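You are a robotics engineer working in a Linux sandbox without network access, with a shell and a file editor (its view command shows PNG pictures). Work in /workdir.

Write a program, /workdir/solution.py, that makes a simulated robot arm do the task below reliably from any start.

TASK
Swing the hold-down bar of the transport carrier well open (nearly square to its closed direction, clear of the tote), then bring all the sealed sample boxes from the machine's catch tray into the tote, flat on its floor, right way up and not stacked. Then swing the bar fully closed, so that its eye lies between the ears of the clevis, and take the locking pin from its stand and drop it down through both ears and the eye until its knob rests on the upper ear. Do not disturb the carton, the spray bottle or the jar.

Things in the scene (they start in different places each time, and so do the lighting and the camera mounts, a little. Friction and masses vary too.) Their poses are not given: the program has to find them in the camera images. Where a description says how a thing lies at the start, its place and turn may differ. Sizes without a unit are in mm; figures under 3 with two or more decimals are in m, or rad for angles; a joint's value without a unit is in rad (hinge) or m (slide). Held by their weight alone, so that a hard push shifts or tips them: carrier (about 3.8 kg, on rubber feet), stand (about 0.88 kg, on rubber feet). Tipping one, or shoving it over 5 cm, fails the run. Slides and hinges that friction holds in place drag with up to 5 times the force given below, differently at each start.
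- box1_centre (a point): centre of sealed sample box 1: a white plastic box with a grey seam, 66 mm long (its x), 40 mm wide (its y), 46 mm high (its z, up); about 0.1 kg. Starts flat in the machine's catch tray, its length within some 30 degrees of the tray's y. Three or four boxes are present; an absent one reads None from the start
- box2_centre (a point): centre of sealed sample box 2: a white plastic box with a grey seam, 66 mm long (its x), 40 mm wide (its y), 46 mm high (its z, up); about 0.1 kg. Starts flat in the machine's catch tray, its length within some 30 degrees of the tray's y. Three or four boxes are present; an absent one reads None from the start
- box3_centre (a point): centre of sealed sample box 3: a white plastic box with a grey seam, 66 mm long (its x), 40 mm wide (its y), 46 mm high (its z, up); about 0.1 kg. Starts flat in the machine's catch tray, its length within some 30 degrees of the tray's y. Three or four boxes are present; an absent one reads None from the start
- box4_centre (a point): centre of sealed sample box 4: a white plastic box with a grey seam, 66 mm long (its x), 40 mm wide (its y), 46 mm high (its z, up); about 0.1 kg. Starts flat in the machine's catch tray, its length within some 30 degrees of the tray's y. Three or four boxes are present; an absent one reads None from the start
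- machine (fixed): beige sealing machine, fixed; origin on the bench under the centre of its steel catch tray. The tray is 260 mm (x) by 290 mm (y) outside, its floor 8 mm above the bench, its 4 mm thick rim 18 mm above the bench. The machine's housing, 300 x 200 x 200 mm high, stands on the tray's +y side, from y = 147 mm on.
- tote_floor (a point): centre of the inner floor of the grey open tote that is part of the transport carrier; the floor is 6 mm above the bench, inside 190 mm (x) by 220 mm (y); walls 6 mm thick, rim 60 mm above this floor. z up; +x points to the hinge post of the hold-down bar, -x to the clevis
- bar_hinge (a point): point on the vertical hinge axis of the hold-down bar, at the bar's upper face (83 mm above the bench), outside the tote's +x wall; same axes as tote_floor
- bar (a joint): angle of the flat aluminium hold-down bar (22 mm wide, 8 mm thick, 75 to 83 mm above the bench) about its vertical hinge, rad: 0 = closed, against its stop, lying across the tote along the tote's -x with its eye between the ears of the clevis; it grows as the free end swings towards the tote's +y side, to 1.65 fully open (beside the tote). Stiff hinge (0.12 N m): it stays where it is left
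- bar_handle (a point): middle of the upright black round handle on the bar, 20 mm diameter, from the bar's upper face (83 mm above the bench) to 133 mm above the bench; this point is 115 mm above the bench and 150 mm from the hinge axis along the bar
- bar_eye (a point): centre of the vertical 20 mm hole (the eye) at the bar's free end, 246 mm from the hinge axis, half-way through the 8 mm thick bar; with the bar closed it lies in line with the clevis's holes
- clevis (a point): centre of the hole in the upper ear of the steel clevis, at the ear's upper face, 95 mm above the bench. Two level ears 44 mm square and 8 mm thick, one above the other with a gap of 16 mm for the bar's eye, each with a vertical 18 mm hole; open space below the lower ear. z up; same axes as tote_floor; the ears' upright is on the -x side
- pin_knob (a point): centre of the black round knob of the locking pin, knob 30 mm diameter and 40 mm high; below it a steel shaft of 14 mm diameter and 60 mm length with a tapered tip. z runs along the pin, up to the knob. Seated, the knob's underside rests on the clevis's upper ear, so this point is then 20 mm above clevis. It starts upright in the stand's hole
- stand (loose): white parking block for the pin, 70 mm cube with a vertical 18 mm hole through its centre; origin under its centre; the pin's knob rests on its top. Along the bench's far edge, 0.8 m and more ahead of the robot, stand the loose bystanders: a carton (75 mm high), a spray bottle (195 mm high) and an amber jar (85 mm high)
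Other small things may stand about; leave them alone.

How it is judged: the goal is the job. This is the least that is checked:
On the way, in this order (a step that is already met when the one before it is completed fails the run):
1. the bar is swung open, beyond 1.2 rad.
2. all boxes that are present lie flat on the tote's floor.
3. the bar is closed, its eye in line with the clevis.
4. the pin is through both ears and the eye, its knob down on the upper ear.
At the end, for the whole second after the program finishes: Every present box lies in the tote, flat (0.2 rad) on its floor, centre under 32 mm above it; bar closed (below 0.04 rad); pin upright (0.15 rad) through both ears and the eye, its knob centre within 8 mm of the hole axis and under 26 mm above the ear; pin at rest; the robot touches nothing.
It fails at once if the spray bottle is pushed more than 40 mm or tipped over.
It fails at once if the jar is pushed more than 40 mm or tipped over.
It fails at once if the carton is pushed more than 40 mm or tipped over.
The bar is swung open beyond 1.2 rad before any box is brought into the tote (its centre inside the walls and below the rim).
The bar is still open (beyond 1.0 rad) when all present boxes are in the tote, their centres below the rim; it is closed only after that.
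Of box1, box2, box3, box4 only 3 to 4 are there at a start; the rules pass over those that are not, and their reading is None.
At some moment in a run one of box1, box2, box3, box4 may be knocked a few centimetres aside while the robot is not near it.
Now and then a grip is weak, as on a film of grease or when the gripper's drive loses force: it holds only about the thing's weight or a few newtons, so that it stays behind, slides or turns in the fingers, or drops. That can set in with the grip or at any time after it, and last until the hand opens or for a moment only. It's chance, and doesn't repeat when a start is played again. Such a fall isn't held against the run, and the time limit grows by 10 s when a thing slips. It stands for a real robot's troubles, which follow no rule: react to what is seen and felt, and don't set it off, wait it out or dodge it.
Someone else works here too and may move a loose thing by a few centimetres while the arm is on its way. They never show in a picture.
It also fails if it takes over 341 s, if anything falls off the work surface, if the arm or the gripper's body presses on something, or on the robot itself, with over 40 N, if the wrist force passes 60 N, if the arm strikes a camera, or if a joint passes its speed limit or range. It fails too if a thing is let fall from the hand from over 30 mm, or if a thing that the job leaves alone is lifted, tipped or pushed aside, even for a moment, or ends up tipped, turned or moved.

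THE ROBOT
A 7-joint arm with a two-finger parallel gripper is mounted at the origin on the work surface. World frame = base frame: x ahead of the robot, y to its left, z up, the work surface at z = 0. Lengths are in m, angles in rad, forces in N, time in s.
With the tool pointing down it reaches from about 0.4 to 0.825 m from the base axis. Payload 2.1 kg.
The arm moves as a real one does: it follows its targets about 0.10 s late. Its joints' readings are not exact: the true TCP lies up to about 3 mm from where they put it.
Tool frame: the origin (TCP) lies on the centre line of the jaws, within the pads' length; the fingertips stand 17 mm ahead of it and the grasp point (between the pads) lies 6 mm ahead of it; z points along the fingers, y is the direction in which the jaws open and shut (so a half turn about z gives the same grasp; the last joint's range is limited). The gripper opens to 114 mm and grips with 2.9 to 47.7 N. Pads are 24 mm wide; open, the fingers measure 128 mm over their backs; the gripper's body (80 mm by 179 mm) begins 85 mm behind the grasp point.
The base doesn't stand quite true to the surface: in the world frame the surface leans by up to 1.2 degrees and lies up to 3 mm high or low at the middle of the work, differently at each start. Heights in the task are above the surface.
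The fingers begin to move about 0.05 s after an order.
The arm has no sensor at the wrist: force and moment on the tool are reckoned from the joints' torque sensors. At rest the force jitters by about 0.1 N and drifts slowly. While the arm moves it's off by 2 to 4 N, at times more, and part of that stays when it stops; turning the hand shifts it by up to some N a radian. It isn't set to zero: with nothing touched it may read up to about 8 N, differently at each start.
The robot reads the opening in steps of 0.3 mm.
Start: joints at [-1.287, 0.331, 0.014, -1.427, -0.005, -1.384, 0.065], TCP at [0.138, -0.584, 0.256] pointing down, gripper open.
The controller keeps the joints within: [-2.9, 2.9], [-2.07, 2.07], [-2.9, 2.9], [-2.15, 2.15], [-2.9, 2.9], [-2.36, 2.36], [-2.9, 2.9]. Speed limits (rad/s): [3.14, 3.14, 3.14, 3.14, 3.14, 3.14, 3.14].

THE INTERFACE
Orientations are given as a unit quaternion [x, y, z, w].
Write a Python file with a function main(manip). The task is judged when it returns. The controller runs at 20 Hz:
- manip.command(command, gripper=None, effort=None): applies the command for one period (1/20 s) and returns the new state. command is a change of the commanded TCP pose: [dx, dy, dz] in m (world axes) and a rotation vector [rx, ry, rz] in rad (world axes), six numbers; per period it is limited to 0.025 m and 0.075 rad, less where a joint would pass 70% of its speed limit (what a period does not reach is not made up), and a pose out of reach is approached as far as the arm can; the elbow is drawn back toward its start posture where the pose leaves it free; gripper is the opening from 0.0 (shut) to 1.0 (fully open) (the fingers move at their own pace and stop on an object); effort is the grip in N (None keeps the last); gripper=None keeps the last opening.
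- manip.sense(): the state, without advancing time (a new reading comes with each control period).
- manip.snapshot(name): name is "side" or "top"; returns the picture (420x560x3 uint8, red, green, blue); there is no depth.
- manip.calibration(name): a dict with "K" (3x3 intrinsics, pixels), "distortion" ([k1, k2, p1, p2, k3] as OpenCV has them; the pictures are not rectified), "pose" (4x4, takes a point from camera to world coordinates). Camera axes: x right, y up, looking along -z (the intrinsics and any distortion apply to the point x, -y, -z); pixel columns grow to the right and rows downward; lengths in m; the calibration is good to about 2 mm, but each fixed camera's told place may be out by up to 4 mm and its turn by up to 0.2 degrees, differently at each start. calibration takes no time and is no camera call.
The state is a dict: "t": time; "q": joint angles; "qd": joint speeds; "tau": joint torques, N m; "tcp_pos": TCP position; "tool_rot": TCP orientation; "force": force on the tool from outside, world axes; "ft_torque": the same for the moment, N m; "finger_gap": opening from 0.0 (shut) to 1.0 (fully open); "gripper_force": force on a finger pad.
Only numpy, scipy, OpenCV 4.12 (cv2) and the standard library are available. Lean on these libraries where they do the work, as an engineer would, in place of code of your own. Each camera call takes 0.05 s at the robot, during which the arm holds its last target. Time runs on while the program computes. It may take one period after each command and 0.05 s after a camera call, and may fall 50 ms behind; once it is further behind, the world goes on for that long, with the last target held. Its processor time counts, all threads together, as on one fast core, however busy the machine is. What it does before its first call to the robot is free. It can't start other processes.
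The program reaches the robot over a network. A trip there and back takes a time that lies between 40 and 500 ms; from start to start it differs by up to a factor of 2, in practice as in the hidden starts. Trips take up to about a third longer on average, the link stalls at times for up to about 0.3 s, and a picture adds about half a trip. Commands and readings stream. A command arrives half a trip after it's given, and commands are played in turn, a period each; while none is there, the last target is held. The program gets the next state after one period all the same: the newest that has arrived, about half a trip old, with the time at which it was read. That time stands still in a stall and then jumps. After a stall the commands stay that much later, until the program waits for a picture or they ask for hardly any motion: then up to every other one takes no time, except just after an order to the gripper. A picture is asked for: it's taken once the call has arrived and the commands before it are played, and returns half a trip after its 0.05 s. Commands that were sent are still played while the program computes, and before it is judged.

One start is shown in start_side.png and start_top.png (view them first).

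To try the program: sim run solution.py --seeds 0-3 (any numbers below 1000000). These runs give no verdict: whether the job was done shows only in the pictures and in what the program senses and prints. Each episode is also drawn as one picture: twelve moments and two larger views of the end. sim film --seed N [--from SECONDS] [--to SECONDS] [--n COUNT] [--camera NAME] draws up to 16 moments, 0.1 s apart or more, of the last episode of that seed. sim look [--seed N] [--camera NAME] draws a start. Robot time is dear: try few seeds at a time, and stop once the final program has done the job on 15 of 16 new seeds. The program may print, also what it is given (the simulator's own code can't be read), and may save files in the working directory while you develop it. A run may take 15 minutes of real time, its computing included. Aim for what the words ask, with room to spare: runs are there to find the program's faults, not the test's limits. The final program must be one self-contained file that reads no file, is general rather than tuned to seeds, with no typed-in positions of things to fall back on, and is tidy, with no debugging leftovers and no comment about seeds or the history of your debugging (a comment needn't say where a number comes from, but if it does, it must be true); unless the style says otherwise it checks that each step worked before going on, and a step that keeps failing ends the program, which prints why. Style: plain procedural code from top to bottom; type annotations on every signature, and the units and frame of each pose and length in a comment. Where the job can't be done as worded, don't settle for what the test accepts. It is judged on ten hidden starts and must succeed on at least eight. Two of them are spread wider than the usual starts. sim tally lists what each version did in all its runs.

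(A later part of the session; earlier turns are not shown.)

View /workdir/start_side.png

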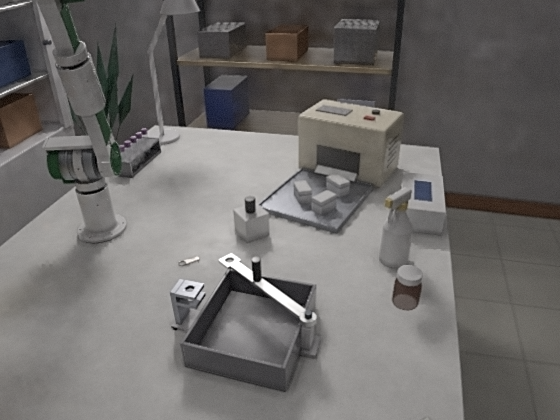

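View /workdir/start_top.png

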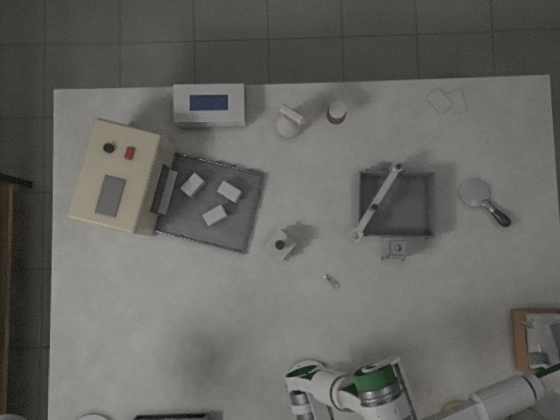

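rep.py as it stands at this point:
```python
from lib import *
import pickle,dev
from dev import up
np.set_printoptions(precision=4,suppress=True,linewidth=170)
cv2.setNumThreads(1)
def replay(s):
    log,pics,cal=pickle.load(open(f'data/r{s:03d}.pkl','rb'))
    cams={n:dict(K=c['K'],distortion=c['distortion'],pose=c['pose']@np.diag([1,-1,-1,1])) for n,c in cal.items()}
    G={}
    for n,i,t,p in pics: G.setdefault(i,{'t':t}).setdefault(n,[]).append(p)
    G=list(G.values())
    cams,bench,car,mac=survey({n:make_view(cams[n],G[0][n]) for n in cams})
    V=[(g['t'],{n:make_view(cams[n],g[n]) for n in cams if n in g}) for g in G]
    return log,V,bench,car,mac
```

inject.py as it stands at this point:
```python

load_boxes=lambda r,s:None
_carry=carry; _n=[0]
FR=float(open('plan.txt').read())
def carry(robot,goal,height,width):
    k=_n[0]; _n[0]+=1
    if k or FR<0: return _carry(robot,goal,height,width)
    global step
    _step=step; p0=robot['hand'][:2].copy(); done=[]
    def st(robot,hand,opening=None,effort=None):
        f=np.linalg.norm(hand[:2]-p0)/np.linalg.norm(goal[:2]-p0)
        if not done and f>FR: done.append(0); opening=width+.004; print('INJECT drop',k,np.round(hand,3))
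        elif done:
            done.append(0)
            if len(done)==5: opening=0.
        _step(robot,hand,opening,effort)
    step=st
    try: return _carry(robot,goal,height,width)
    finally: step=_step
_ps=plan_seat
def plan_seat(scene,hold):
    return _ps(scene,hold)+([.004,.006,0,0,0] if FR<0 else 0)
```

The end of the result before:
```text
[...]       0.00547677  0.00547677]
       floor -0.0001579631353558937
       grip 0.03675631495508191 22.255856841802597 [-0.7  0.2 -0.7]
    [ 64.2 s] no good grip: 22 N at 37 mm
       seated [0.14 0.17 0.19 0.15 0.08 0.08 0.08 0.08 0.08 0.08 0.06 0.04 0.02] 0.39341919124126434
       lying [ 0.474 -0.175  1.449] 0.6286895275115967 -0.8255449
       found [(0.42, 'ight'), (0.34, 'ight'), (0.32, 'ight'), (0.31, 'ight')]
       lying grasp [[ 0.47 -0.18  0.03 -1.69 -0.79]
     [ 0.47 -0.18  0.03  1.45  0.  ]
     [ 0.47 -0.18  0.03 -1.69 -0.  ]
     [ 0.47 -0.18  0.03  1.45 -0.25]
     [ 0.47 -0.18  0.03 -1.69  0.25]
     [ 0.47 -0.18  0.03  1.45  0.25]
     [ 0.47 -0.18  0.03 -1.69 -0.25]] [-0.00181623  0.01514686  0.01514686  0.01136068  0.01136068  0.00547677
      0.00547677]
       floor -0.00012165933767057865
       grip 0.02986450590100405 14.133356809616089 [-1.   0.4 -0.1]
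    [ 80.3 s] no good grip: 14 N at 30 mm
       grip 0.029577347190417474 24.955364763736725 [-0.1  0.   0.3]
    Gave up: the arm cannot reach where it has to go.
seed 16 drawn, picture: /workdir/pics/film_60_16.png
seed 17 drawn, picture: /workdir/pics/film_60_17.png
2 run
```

```bash
cd /workdir; python3 - <<'E'
from rep import *
for s,t0 in((16,73),(17,80)):
  log,V,bench,car,mac=replay(s); print(mac)
  for c,g,e,st in log[::5]:
    if st['t']>t0: print(round(st['t'],2),np.round(c[:3],3),st['tcp_pos'].round(3),st['q'].round(2),st['force'].round(1),round(st['finger_gap']*114,1))
E
```

View /workdir/pics/film_60_16.png

```text
[0.5006 0.3082 0.0041]
73.17 [0. 0. 0.] [ 0.503 -0.149  0.046] [-0.19  0.38 -0.02 -1.88  0.   -0.88 -1.99] [2.1 9.  1.3] 58.0
73.42 [-0.    -0.    -0.001] [ 0.503 -0.149  0.046] [-0.19  0.38 -0.03 -1.88  0.   -0.88 -1.99] [1.8 8.8 1.6] 58.0
73.67 [-0.    -0.    -0.001] [ 0.503 -0.149  0.045] [-0.19  0.38 -0.03 -1.88  0.   -0.88 -1.99] [2.2 8.  1.8] 58.0
73.92 [-0.    -0.    -0.001] [ 0.504 -0.149  0.043] [-0.19  0.39 -0.03 -1.88  0.01 -0.88 -1.99] [1.2 8.6 3.3] 58.0
74.17 [-0.    -0.    -0.001] [ 0.503 -0.149  0.04 ] [-0.19  0.39 -0.03 -1.88  0.01 -0.87 -1.99] [0.8 9.7 2.9] 58.0
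74.42 [-0.    -0.    -0.001] [ 0.503 -0.149  0.036] [-0.18  0.4  -0.03 -1.88  0.01 -0.86 -1.99] [0.7 7.9 3.1] 58.0
74.67 [-0.    -0.    -0.001] [ 0.503 -0.149  0.033] [-0.18  0.4  -0.04 -1.89  0.01 -0.86 -2.  ] [1.3 8.2 3.8] 58.0
74.92 [-0.    -0.    -0.001] [ 0.503 -0.149  0.03 ] [-0.18  0.4  -0.04 -1.89  0.01 -0.85 -2.  ] [1.5 7.4 3.3] 58.0
75.17 [-0.    -0.    -0.001] [ 0.503 -0.149  0.027] [-0.18  0.41 -0.04 -1.89  0.01 -0.84 -2.  ] [1.2 9.  2.3] 58.0
75.42 [-0.    -0.    -0.001] [ 0.503 -0.149  0.024] [-0.18  0.41 -0.04 -1.89  0.01 -0.84 -2.  ] [2.2 9.1 0.2] 58.0
75.67 [-0.    -0.    -0.001] [ 0.503 -0.149  0.022] [-0.18  0.42 -0.04 -1.89  0.01 -0.83 -2.  ] [ 1.2 10.1  5.1] 58.0
75.92 [0.    0.    0.001] [ 0.503 -0.149  0.022] [-0.18  0.42 -0.04 -1.89  0.01 -0.83 -2.  ] [-2.6 11.4 19.2] 58.0
76.17 [0. 0. 0.] [ 0.503 -0.149  0.022] [-0.18  0.42 -0.04 -1.89  0.01 -0.83 -2.  ] [1.3 9.8 8.6] 58.0
76.42 [0. 0. 0.] [ 0.502 -0.149  0.022] [-0.18  0.42 -0.04 -1.89  0.01 -0.84 -2.  ] [1.4 9.  2.6] 54.3
76.66 [0. 0. 0.] [ 0.502 -0.149  0.024] [-0.18  0.42 -0.04 -1.89  0.01 -0.84 -2.  ] [-0.1  8.3 -0.5] 29.6
76.92 [0.    0.    0.003] [ 0.503 -0.149  0.025] [-0.18  0.41 -0.04 -1.89  0.01 -0.84 -2.  ] [-0.7  9.2  0.1] 29.6
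77.17 [0.    0.    0.009] [ 0.503 -0.149  0.028] [-0.18  0.41 -0.05 -1.89  0.01 -0.85 -2.  ] [-0.2  9.5 -1.9] 29.6
77.42 [0.    0.    0.009] [ 0.503 -0.149  0.064] [-0.17  0.36 -0.05 -1.86  0.01 -0.92 -2.  ] [ 2.6  8.6 -0.6] 29.6
77.67 [0.    0.    0.009] [ 0.504 -0.149  0.108] [-0.17  0.31 -0.05 -1.82  0.01 -1.02 -2.  ] [ 2.6  9.2 -1.5] 29.6
77.92 [0.    0.    0.003] [ 0.503 -0.148  0.151] [-0.17  0.26 -0.05 -1.77  0.01 -1.11 -1.99] [ 0.4  9.7 -1.1] 29.6
78.16 [ 0.001  0.002 -0.   ] [ 0.504 -0.149  0.187] [-0.17  0.23 -0.05 -1.72  0.   -1.19 -1.99] [ 1.7  8.5 -1.4] 29.6
78.42 [ 0.005  0.015 -0.   ] [ 0.503 -0.147  0.192] [-0.17  0.22 -0.05 -1.72  0.   -1.2  -1.99] [-0.3  6.9 -1. ] 29.6
78.67 [ 0.002  0.016 -0.   ] [ 0.52  -0.101  0.193] [-0.1   0.23 -0.02 -1.71 -0.   -1.21 -1.85] [-0.1  5.8 -0.2] 29.6
78.92 [-0.     0.017 -0.   ] [ 0.54  -0.017  0.192] [ 0.02  0.24  0.03 -1.69 -0.01 -1.21 -1.67] [ 0.8  8.  -0.7] 29.6
79.17 [-0.003  0.017 -0.   ] [0.546 0.064 0.192] [ 0.13  0.26  0.07 -1.67 -0.03 -1.21 -1.47] [ 0.5  4.7 -1.5] 29.6
79.42 [-0.005  0.016 -0.   ] [0.539 0.147 0.191] [ 0.25  0.27  0.1  -1.65 -0.04 -1.22 -1.27] [ 2.9  7.4 -1.3] 29.6
79.67 [-0.     0.001 -0.   ] [0.52  0.229 0.191] [ 0.38  0.28  0.13 -1.64 -0.05 -1.23 -1.07] [ 1.5  7.4 -0.7] 29.6
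79.92 [-0.    -0.    -0.005] [0.503 0.275 0.19 ] [ 0.45  0.29  0.15 -1.62 -0.05 -1.23 -0.98] [ 3.2  8.5 -0.7] 29.6
80.17 [-0.    -0.    -0.009] [0.506 0.271 0.183] [ 0.46  0.3   0.13 -1.63 -0.05 -1.22 -0.98] [1.3 8.1 0.3] 29.6
80.42 [-0.    -0.    -0.009] [0.505 0.27  0.143] [ 0.47  0.34  0.11 -1.68 -0.05 -1.14 -0.98] [0.5 9.5 2.2] 29.6
80.67 [-0.    -0.    -0.003] [0.505 0.27  0.099] [ 0.48  0.38  0.1  -1.72 -0.05 -1.04 -0.98] [0.7 8.7 1.4] 29.6
80.92 [0. 0. 0.] [0.506 0.27  0.072] [ 0.5   0.42  0.08 -1.74 -0.05 -0.99 -0.98] [-9.8  3.4 42.3] 29.6
81.17 [0. 0. 0.] [0.51  0.271 0.072] [ 0.5   0.42  0.07 -1.74 -0.05 -0.98 -0.99] [-8.4  5.7 39.7] 29.6
[ 0.484   0.165  -0.4098]
80.11 [0. 0. 0.] [ 0.476 -0.181  0.017] [-0.26  0.4  -0.05 -1.93  0.04 -0.82 -1.78] [ 5.  -3.9 -2.1] 32.2
80.36 [0. 0. 0.] [ 0.476 -0.181  0.018] [-0.26  0.4  -0.05 -1.93  0.04 -0.82 -1.78] [ 1.7 -5.2 -3. ] 29.9
80.61 [0. 0. 0.] [ 0.477 -0.182  0.019] [-0.26  0.4  -0.05 -1.93  0.04 -0.82 -1.78] [ 1.9 -4.6 -1.9] 43.4
80.86 [0. 0. 0.] [ 0.477 -0.182  0.019] [-0.26  0.4  -0.05 -1.93  0.04 -0.82 -1.78] [ 2.  -4.9 -1.4] 58.0
81.11 [0. 0. 0.] [ 0.477 -0.182  0.019] [-0.26  0.4  -0.05 -1.93  0.04 -0.82 -1.78] [ 2.3 -5.6 -1.1] 55.7
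81.36 [0. 0. 0.] [ 0.477 -0.182  0.019] [-0.26  0.4  -0.05 -1.93  0.04 -0.82 -1.78] [ 1.9 -5.  -0.8] 29.6
81.61 [-0.    -0.     0.001] [ 0.477 -0.182  0.019] [-0.26  0.4  -0.05 -1.93  0.04 -0.82 -1.78] [ 0.7 -4.4 -0.6] 29.6
81.86 [-0.    -0.     0.009] [ 0.477 -0.182  0.024] [-0.26  0.39 -0.05 -1.92  0.04 -0.83 -1.78] [ 1.8 -4.2 -3.6] 29.6
82.11 [-0.    -0.     0.009] [ 0.478 -0.183  0.063] [-0.25  0.34 -0.05 -1.89  0.04 -0.91 -1.78] [ 3.4 -5.4 -2.1] 29.6
82.36 [-0.    -0.     0.009] [ 0.478 -0.183  0.108] [-0.25  0.28 -0.06 -1.85  0.03 -1.01 -1.77] [ 2.  -4.1 -3.2] 29.6
82.61 [-0.    -0.     0.006] [ 0.478 -0.183  0.153] [-0.25  0.23 -0.06 -1.8   0.03 -1.11 -1.77] [ 4.  -3.3 -3.5] 29.6
82.86 [0.    0.001 0.   ] [ 0.478 -0.184  0.186] [-0.25  0.2  -0.06 -1.75  0.02 -1.18 -1.77] [ 4.1 -5.4 -2.5] 29.6
83.11 [0.003 0.016 0.   ] [ 0.477 -0.183  0.189] [-0.25  0.2  -0.06 -1.75  0.02 -1.19 -1.75] [ 2.  -6.1 -3.2] 29.6
83.36 [0.001 0.017 0.   ] [ 0.494 -0.121  0.191] [-0.16  0.18 -0.02 -1.76  0.02 -1.19 -1.56] [ 4.2 -5.8 -2.9] 29.6
83.61 [-0.002  0.016  0.   ] [ 0.501 -0.036  0.192] [-0.03  0.16  0.03 -1.78  0.01 -1.19 -1.31] [ 2.5 -5.9 -2. ] 29.6
83.86 [-0.004  0.013  0.   ] [0.494 0.047 0.193] [ 0.1   0.14  0.07 -1.81 -0.   -1.18 -1.06] [ 3.8 -4.2 -1. ] 29.6
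84.11 [0. 0. 0.] [0.477 0.117 0.194] [ 0.21  0.13  0.11 -1.82 -0.   -1.18 -0.85] [ 2.7 -4.5 -0.7] 29.6
84.36 [ 0.     0.    -0.007] [0.473 0.126 0.193] [ 0.23  0.12  0.1  -1.83 -0.   -1.18 -0.82] [ 2.1 -3.9 -0.2] 29.6
84.61 [ 0.     0.    -0.009] [0.472 0.125 0.166] [ 0.25  0.15  0.09 -1.86 -0.   -1.12 -0.82] [ 3.4 -6.1 -1.5] 29.6
84.86 [ 0.     0.    -0.009] [0.471 0.126 0.123] [ 0.27  0.2   0.07 -1.92 -0.01 -1.02 -0.82] [ 2.4 -2.9 -1.6] 29.6
85.1 [ 0.     0.    -0.001] [0.472 0.126 0.082] [ 0.28  0.25  0.06 -1.96 -0.01 -0.93 -0.82] [ 1.6 -4.1 -1.4] 29.6
85.36 [0. 0. 0.] [0.485 0.129 0.072] [ 0.29  0.27  0.05 -1.96 -0.02 -0.88 -0.82] [ 4.2 -2.6 20.8] 29.6
85.61 [0. 0. 0.] [0.486 0.129 0.072] [ 0.3   0.27  0.04 -1.95 -0.01 -0.88 -0.82] [ 5.1 -2.  19.7] 29.6
```

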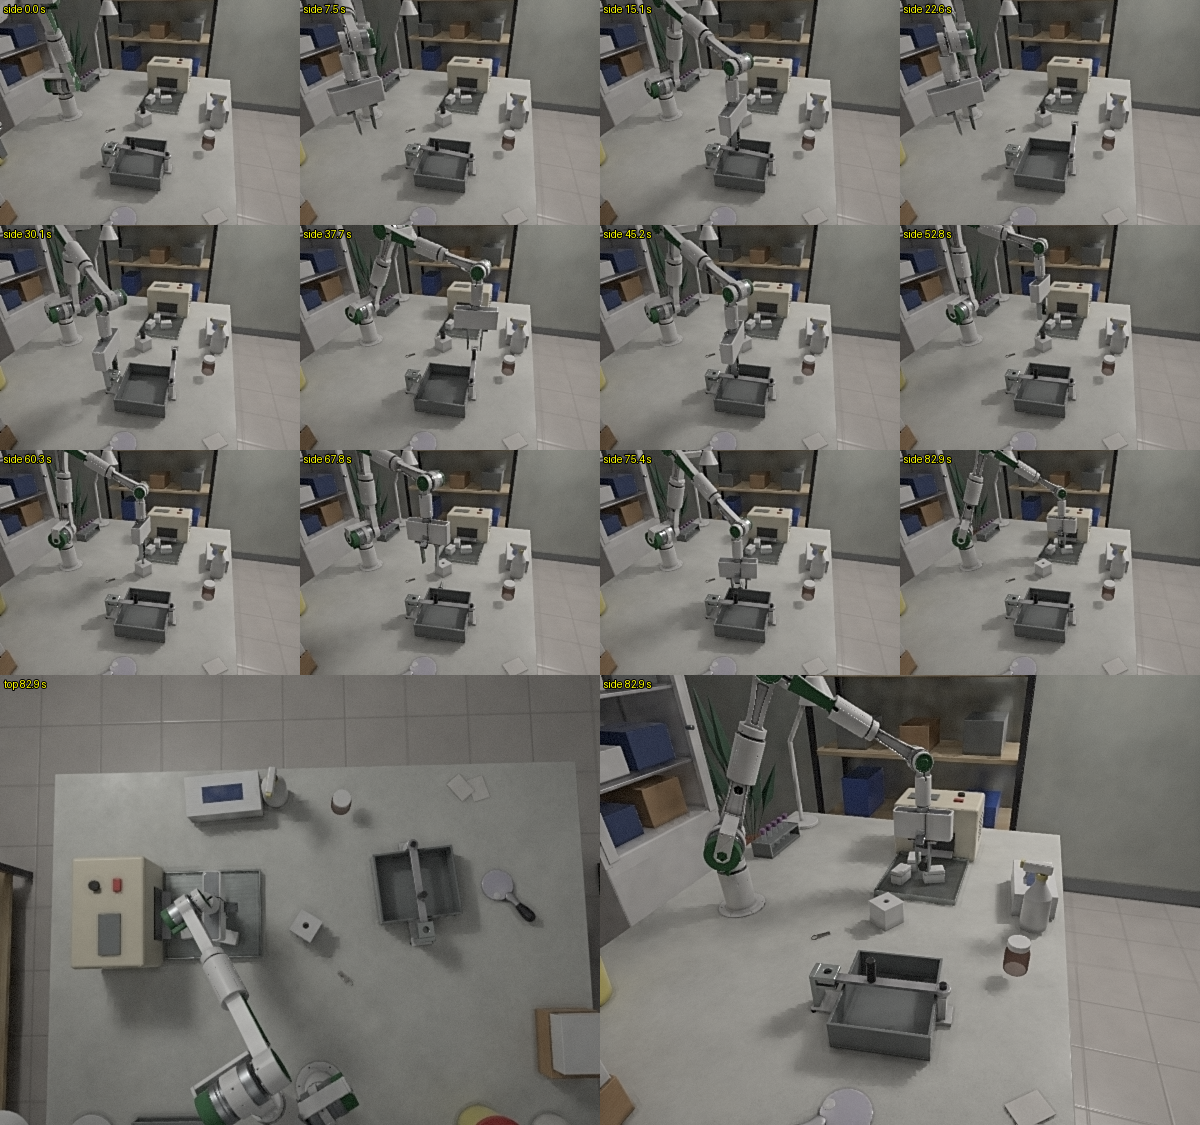

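```bash
cd /workdir; python3 - <<'E'
import pickle
log,_,_=pickle.load(open('data/r015.pkl','rb'))
for c,g,e,st in log:
    if 48.6<st['t']<51: print(round(st['t'],2),g,e,round(st['gripper_force'],1),round(st['finger_gap']*114,1))
s=open('inject.py').read().replace("load_boxes=lambda r,s:None\n","").replace("k=_n[0]; _n[0]+=1","if width!=KNOB_WIDTH: return _carry(robot,goal,height,width)\n    k=_n[0]; _n[0]+=1")
open('inject.py','w').write(s)
E
echo 0.15 > plan.txt; bash goi.sh 19-21 | grep -v -e still -e touch -e release -e found
```

```text
48.62 None None 0.0 58.0
48.67 None None 0.0 58.0
48.73 None None 0.0 58.0
48.77 None None 0.0 58.0
48.83 None None 0.0 58.0
48.88 None None 0.0 58.0
48.92 None None 0.0 58.0
48.98 None None 0.0 58.0
49.02 None None 0.0 58.0
49.08 None None 0.0 58.0
49.12 0.0 4.0 0.0 58.0
49.17 None None 0.0 58.0
49.23 None None 0.0 58.0
49.27 None None 0.0 57.4
49.33 None None 0.0 53.4
49.38 None None 0.0 47.7
49.42 None None 0.0 41.1
49.48 None None 0.3 34.5
49.52 None None 4.0 29.9
49.58 None None 4.0 29.9
49.62 None None 4.0 29.9
49.67 None None 4.0 29.9
49.73 0.0 25.0 4.0 29.9
49.77 None None 4.0 29.9
49.83 None None 13.9 29.9
49.88 None None 13.9 29.9
49.92 None None 13.9 29.9
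49.98 None None 13.9 29.9
50.02 None None 13.9 29.9
50.08 None None 13.9 29.9
50.12 None None 13.9 29.9
50.17 None None 13.9 29.9
50.23 None None 13.9 29.9
50.27 None None 13.9 29.9
50.33 0.5087719298245613 25.0 13.9 29.9
50.38 None None 13.9 29.9
50.42 None None 13.9 29.9
50.48 None None 0.8 30.2
50.52 None None 0.0 34.5
50.58 None None 0.0 40.2
50.62 None None 0.0 46.5
50.67 None None 0.0 53.1
50.73 None None 0.0 56.3
50.77 None None 0.0 57.4
50.83 None None 0.0 57.7
50.88 None None 0.0 58.0
50.92 0.0 25.0 0.0 58.0
50.98 None None 0.0 58.0
seed 19: ran (244.68 s, 3.19 s of it while the program computed)
  peaks (forces smoothed over 0.04 s; joint_speed as a share of its limit): {'wrist_N': 25.5, 'joint_speed': 0.54}; upsets: ['box4 knocked at 11.9 s']
  printed:
    HASH eef692b9
    [ 16.8 s] the bar stands at 1.56 rad
    [ 27.0 s] felt the clevis [-0.6 -1.3] mm from where it was seen
    [ 27.0 s] boxes: 0 stowed, 3 to move, 0 doubtful
       grasp upright [ 0.508  0.246  0.045 -1.419 -0.   ] 0.04 0.066 0.013 0.0
       grip 0.04020221948212084 19.933610558509827 [-0.2 -0.2 -0.1]
       set down at -1.1298111150317007 0.04020221948212084
    [ 49.6 s] boxes: 1 stowed, 2 to move, 0 doubtful
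       grasp upright [ 0.484  0.4    0.045  0.907 -0.   ] 0.066 0.092 0.013 0.0
       grip 0.06633366214549938 19.953143298625946 [ 0.4 -2.2 -0.5]
       set down at -1.1001304776168883 0.06633366214549938
    [ 73.4 s] boxes: 2 stowed, 1 to move, 0 doubtful
       grasp upright [ 0.59   0.41   0.045  1.581 -0.   ] 0.066 0.092 0.013 0.0
       grip 0.06920524925136516 19.469663528725505 [-0.5 -0.5 -0.4]
       set down at -2.3615734600088145 0.06920524925136516
    [ 99.2 s] boxes: 3 stowed, 0 to move, 0 doubtful
       stop at -0.07200000000000008 [1.2 1.1 1.3 1.3 1.3 1.3 1.4 1.4 1.4 1.4 1.4 1.4 1.4 1.9 2.6 3.2 3.8 4.4]
    [117.4 s] the bar stands at 0.00 rad
       grip 0.029577347190417474 24.999947547912598 [-0.3 -0.4 -0.3]
    INJECT drop 0 [ 0.466  0.039  0.204 -0.     0.   ]
    [127.9 s] the pin slipped out of the jaws
       seated [0.23 0.24 0.22 0.16 0.16 0.15 0.15 0.15 0.18 0.2  0.18 0.12 0.11] 0.28018590062856674
       lying [ 0.477 -0.07   1.794] 0.6406174898147583 -0.9543288
       lying grasp [[ 0.48 -0.08  0.03 -1.35 -0.79]
     [ 0.48 -0.08  0.03  1.79  0.  ]
     [ 0.48 -0.08  0.03 -1.35 -0.  ]
     [ 0.48 -0.08  0.03  1.79 -0.25]
     [ 0.48 -0.08  0.03 -1.35  0.25]
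     [ 0.48 -0.08  0.03  1.79  0.25]
     [ 0.48 -0.08  0.03 -1.35 -0.25]] [-0.00245943  0.00826771  0.00826771  0.00451958  0.00451958  0.00500345
      0.00500345]
       floor 0.0010998874144399137
       grip 0.032161775585696675 23.667844142764807 [ 1.4 -0.1  0.3]
       seated [0.21 0.22 0.21 0.14 0.14 0.13 0.13 0.13 0.16 0.18 0.16 0.09 0.09] 0.38611631095409393
       lying [0.524 0.304 1.167] 0.7056483030319214 -0.82180357
       lying grasp [[ 0.52  0.3   0.03  1.17  0.  ]
     [ 0.52  0.3   0.03 -1.97 -0.  ]
     [ 0.52  0.3   0.03  1.17 -0.25]
     [ 0.52  0.3   0.03  1.17  0.25]] [0.06984861 0.07393302 0.07435898 0.0594074 ]
       floor 0.010572076122719175
       grip 0.030438823322177205 24.511579368263483 [-1.  -1.2 -1.4]
       seated [0.23 0.26 0.22 0.15 0.15 0.14 0.14 0.13 0.19 0.19 0.16 0.12 0.1 ] 0.4333283305168152
       lying [0.524 0.306 1.613] 0.7003910541534424 -0.79051214
       lying grasp [[ 0.52  0.31  0.03  1.61 -0.79]
     [ 0.52  0.31  0.03 -1.53  0.  ]
     [ 0.52  0.31  0.03  1.61 -0.  ]
     [ 0.52  0.31  0.03 -1.53 -0.25]
     [ 0.52  0.31  0.03  1.61  0.25]
     [ 0.52  0.31  0.03 -1.53  0.25]
     [ 0.52  0.31  0.03  1.61 -0.25]] [-0.02790371  0.06126217  0.083       0.07435898  0.06569984  0.04399307
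      0.06514358]
       floor 0.01079211719528483
       grip 0.0318746168751101 22.71171687170863 [-1.3 -1.7 -1.8]
       seated [0.2  0.22 0.2  0.14 0.14 0.13 0.13 0.13 0.16 0.18 0.16 0.09 0.09] 0.4111633896827698
       lying [0.525 0.301 1.227] 0.7709342241287231 -0.808145
       lying grasp [[ 0.53  0.31  0.03 -1.91  0.  ]
     [ 0.53  0.31  0.03  1.23 -0.  ]
     [ 0.53  0.31  0.03  1.23  0.25]
     [ 0.53  0.31  0.03  1.23 -0.25]] [0.06957302 0.08104796 0.06569984 0.07085742]
       floor 0.010690313477024153
       grip 0.02986450590100405 24.450120659312233 [-1.8 -0.9 -2.2]
       seated [0.21 0.22 0.21 0.13 0.14 0.12 0.12 0.12 0.17 0.17 0.16 0.09 0.09] 0.4548293948173523
       lying [0.523 0.3   1.693] 0.6506674289703369 -0.7971144
       lying grasp [[ 0.52  0.31  0.03  1.69 -0.79]
     [ 0.52  0.31  0.03 -1.45  0.  ]
     [ 0.52  0.31  0.03  1.69 -0.  ]
     [ 0.52  0.31  0.03 -1.45 -0.25]
     [ 0.52  0.31  0.03  1.69  0.25]
     [ 0.52  0.31  0.03 -1.45  0.25]
     [ 0.52  0.31  0.03  1.69 -0.25]] [-0.02071956  0.06192703  0.083       0.07435898  0.06569984  0.04501588
      0.0703991 ]
       floor 0.01079963103011828
       grip 0.03474620398097587 20.58618290349841 [-1.8 -1.8 -2.6]
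    [237.6 s] no good grip: 21 N at 35 mm
       seated [0.21 0.23 0.21 0.14 0.14 0.13 0.13 0.12 0.17 0.18 0.16 0.09 0.09] 0.45311056077480316
    Gave up: the pin could not be seated.
seed 20: ran (159.78 s, 3.11 s of it while the program computed)
  peaks (forces smoothed over 0.04 s; joint_speed as a share of its limit): {'wrist_N': 14.98, 'joint_speed': 0.43}; upsets: ['carrier was moved 26 mm at 3.6 s']
  printed:
    HASH fdb81a4b
    [  5.0 s] what the hand came for is no longer where it was seen
    [  7.7 s] the carrier has moved
    [  7.7 s] the bar stands at 0.45 rad
    [ 21.8 s] the bar stands at 1.55 rad
    [ 31.6 s] felt the clevis [1.1 2.2] mm from where it was seen
    [ 31.6 s] boxes: 0 stowed, 4 to move, 0 doubtful
       grasp upright [ 0.493  0.254  0.045 -0.332 -0.   ] 0.04 0.066 0.0128 0.0
       grip 0.04020221948212084 19.96626377105713 [0.9 0.5 0.7]
       set down at -0.8304318577539229 0.04020221948212084
    [ 55.6 s] boxes: 1 stowed, 3 to move, 0 doubtful
       grasp upright [ 0.376  0.336  0.045  1.511 -0.   ] 0.04 0.066 0.013 0.0
       grip 0.04020221948212084 19.77797359228134 [-0.8 -0.9 -0.6]
       set down at -1.530888108317703 0.04020221948212084
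    [ 79.9 s] boxes: 2 stowed, 2 to move, 0 doubtful
       grasp upright [ 0.36   0.234  0.045  0.102 -0.   ] 0.066 0.092 0.013 0.0
       grip 0.06633366214549938 19.96951460838318 [-0.7 -0.5 -0.3]
       set down at -0.24492050834055284 0.06633366214549938
    [102.9 s] boxes: 3 stowed, 1 to move, 0 doubtful
       grasp upright [ 0.48   0.342  0.045  2.476 -0.   ] 0.04 0.066 0.013 0.0
       grip 0.04020221948212084 19.90618586540222 [-0.9 -0.7 -0.6]
       set down at -1.6612550035401825 0.04020221948212084
    [127.7 s] boxes: 4 stowed, 0 to move, 0 doubtful
       stop at -0.06600000000000007 [0.8 0.7 0.9 0.9 0.9 0.9 0.9 0.8 0.8 0.8 0.8 0.8 0.8 1.  2.1 3.2 4.1 4.8]
    [144.7 s] the bar stands at 0.01 rad
       grip 0.029577347190417474 22.95575737953186 [0.9 0.  1. ]
    INJECT drop 0 [ 0.455 -0.068  0.204 -0.     0.   ]
    [155.3 s] the pin slipped out of the jaws
       seated [0.15 0.15 0.16 0.09 0.07 0.07 0.07 0.06 0.   0.03 0.02 0.01 0.01] 0.2729286700487137
       lying [ 0.449 -0.181  1.561] 0.72788405418396 -0.67181236
       lying grasp [[ 0.45 -0.19  0.03 -1.58 -0.79]
     [ 0.45 -0.19  0.03  1.56  0.  ]
     [ 0.45 -0.19  0.03 -1.58 -0.  ]
     [ 0.45 -0.19  0.03  1.56 -0.25]
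     [ 0.45 -0.19  0.03 -1.58  0.25]
     [ 0.45 -0.19  0.03  1.56  0.25]
     [ 0.45 -0.19  0.03 -1.58 -0.25]] [-0.0022118  -0.00079567 -0.00079567 -0.00271629 -0.00271629 -0.00279542
     -0.00279542]
    Gave up: the pin has fallen where the hand cannot get at it.
seed 21: ran (279.55 s, 7.72 s of it while the program computed)
  peaks (forces smoothed over 0.04 s; joint_speed as a share of its limit): {'wrist_N': 13.42, 'joint_speed': 0.44}; upsets: ['box1 knocked at 39.2 s']
  printed:
    HASH 0ea069f5
    [ 16.0 s] the bar stands at 1.55 rad
    [ 25.5 s] felt the clevis [ 1.7 -2.8] mm from where it was seen
    [ 25.5 s] boxes: 0 stowed, 3 to move, 1 doubtful
       grasp upright [ 0.489  0.34   0.045  0.252 -0.   ] 0.04 0.066 0.013 0.0
       grip 0.04020221948212084 19.99942123889923 [-0.7 -0.5 -0.5]
       set down at 1.145789453566741 0.04020221948212084
    [ 49.0 s] boxes: 1 stowed, 2 to move, 1 doubtful
       grasp upright [ 0.452  0.446  0.045 -0.172 -0.   ] 0.066 0.092 0.0105 0.0
       grip 0.06633366214549938 19.95726317167282 [0.6 0.7 0.5]
       set down at 1.4557443882349044 0.06633366214549938
    [ 72.7 s] boxes: 2 stowed, 1 to move, 1 doubtful
       grasp upright [ 0.511  0.46   0.045  1.299 -0.   ] 0.066 0.092 0.013 0.0
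       grip 0.0674822969878457 19.539185916655697 [-0.6 -0.6 -0.4]
       set down at 0.5864114284131333 0.0674822969878457
    [ 97.3 s] boxes: 3 stowed, 0 to move, 1 doubtful
       grasp upright [ 0.399  0.352  0.045  1.561 -0.   ] 0.04 0.066 0.013 0.0
       grip 0.04020221948212084 19.993211925029755 [-1.  -1.  -0.6]
       set down at 40.909881106791595 0.02239837942575304
    [107.2 s] the box slipped out of the jaws
       stray [ 0.564 -0.147  1.429] upside down 0.39 0.19
       stray [0.37  0.442 2.962] on its end 0.37 0.41
       stray [0.395 0.522 5.961] on its side 0.34 0.27
       stray [ 0.279 -0.551  2.204] upright 0.26 0.01
       stray [ 0.6   -0.046  4.189] on its end 0.35 0.09
       stray [ 0.597 -0.263  5.204] on its end 0.34 0.21
       stray [ 0.34  -0.378  0.04 ] on its end 0.3 0.22
       stray [ 0.352 -0.454  2.416] upright 0.26 0.08
       stray [ 0.333 -0.309  0.2  ] upright 0.31 0.26
       stray [ 0.588 -0.334  4.702] on its end 0.31 0.26
       stray [0.552 0.407 3.373] on its end 0.29 0.21
       stray [0.565 0.477 0.062] upright 0.27 0.29
       stray [0.468 0.482 2.478] on its side 0.25 0.22
    [111.9 s] boxes: 3 stowed, 0 to move, 1 doubtful
       grasp upright [ 0.399  0.352  0.045  1.561 -0.   ] 0.04 0.066 0.013 0.0
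       grip 0.04020221948212084 19.98087912797928 [0.  0.1 0.2]
       set down at 0.366480323843385 0.04020221948212084
    [138.0 s] boxes: 4 stowed, 0 to move, 0 doubtful
       stop at -0.07200000000000008 [1.7 1.5 1.8 1.7 1.7 1.7 1.8 1.8 1.8 1.8 1.8 1.8 1.8 2.4 2.8 3.2 3.6 4. ]
    [156.7 s] the bar stands at 0.00 rad
       grip 0.029577347190417474 24.99958097934723 [-0.5  0.7 -0.3]
    INJECT drop 0 [ 0.522 -0.032  0.204 -0.     0.   ]
    [167.6 s] the pin slipped out of the jaws
       seated [0.12 0.16 0.2  0.21 0.1  0.1  0.1  0.11 0.1  0.1  0.1  0.1  0.09] 0.27124398946762085
       lying [ 0.491 -0.146  1.379] 0.7951691150665283 -1.0524619
       lying grasp [[ 0.49 -0.15  0.03  1.38  0.79]
     [ 0.49 -0.15  0.03 -1.76 -0.79]
     [ 0.49 -0.15  0.03  1.38  0.  ]
     [ 0.49 -0.15  0.03 -1.76 -0.  ]
     [ 0.49 -0.15  0.03  1.38 -0.25]
     [ 0.49 -0.15  0.03 -1.76  0.25]
     [ 0.49 -0.15  0.03  1.38  0.25]
     [ 0.49 -0.15  0.03 -1.76 -0.25]] [-0.01656497 -0.00461689  0.00302306  0.00302306 -0.00079945 -0.00079945
     -0.00030597 -0.00030597]
       floor 0.0024967911583331608
       grip 0.03015166461159063 24.551285686902702 [ 0.2 -0.   0.3]
       seated [0.13 0.17 0.2  0.21 0.1  0.1  0.1  0.11 0.1  0.1  0.1  0.1  0.1 ] 0.26505643874406815
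       lying [0.444 0.36  1.511] 0.6452844738960266 -0.76330584
       lying grasp [[ 0.44  0.35  0.03  1.51  0.  ]
     [ 0.44  0.35  0.03 -1.63 -0.  ]
     [ 0.44  0.35  0.03  1.51 -0.25]
     [ 0.44  0.35  0.03  1.51  0.25]] [0.06971137 0.06971137 0.06602954 0.05818684]
       floor 0.010281628055666372
       grip 0.03244893429628325 23.615512792021036 [-1.4 -1.2 -1. ]
       seated [0.14 0.18 0.2  0.21 0.1  0.1  0.1  0.12 0.1  0.1  0.1  0.1  0.1 ] 0.2644105851650238
       lying [0.449 0.376 1.271] 0.6688220500946045 -0.78457046
       lying grasp [[ 0.45  0.37  0.03  1.27  0.  ]
     [ 0.45  0.37  0.03  1.27 -0.25]
     [ 0.45  0.37  0.03  1.27  0.25]] [0.08263355 0.07435898 0.06569984]
       floor 0.010380729722478981
       grip 0.03158745816452352 23.9554025628604 [-0.2 -0.1 -0.1]
       seated [0.12 0.17 0.2  0.21 0.11 0.1  0.1  0.12 0.11 0.1  0.1  0.1  0.1 ] 0.25884371995925903
       lying [0.449 0.373 1.431] 0.6629379987716675 -0.78013927
       lying grasp [[ 0.45  0.38  0.03  1.43 -0.79]
     [ 0.45  0.38  0.03 -1.71  0.  ]
     [ 0.45  0.38  0.03  1.43 -0.  ]
     [ 0.45  0.38  0.03  1.43  0.25]
     [ 0.45  0.38  0.03  1.43 -0.25]] [-0.02731689  0.06293687  0.0825582   0.06569984  0.06601284]
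       floor 0.010287099076243002
       grip 0.03532052140214903 23.18912682424962 [-2.3 -0.2 -3.1]
    [249.6 s] no good grip: 23 N at 35 mm
       seated [0.13 0.16 0.2  0.21 0.11 0.11 0.1  0.12 0.11 0.1  0.1  0.1  0.1 ] 0.2642900049686432
       lying [0.456 0.367 1.147] 0.6917383670806885 -0.83110684
       lying grasp [[ 0.45  0.36  0.03  1.15  0.  ]
     [ 0.45  0.36  0.03  1.15 -0.25]
     [ 0.45  0.36  0.03  1.15  0.25]] [0.0738858  0.07290343 0.06569984]
       floor 0.010308864433985244
       grip 0.029577347190417474 24.938122630119324 [-1.5 -1.4 -1.1]
       seated [0.12 0.16 0.2  0.22 0.1  0.1  0.1  0.12 0.1  0.1  0.1  0.1  0.1 ] 0.2629975154995918
    Gave up: the pin could not be seated.
seed 19 drawn, picture: /workdir/pics/film_63_19.png
seed 20 drawn, picture: /workdir/pics/film_63_20.png
seed 21 drawn, picture: /workdir/pics/film_63_21.png
3 run
```

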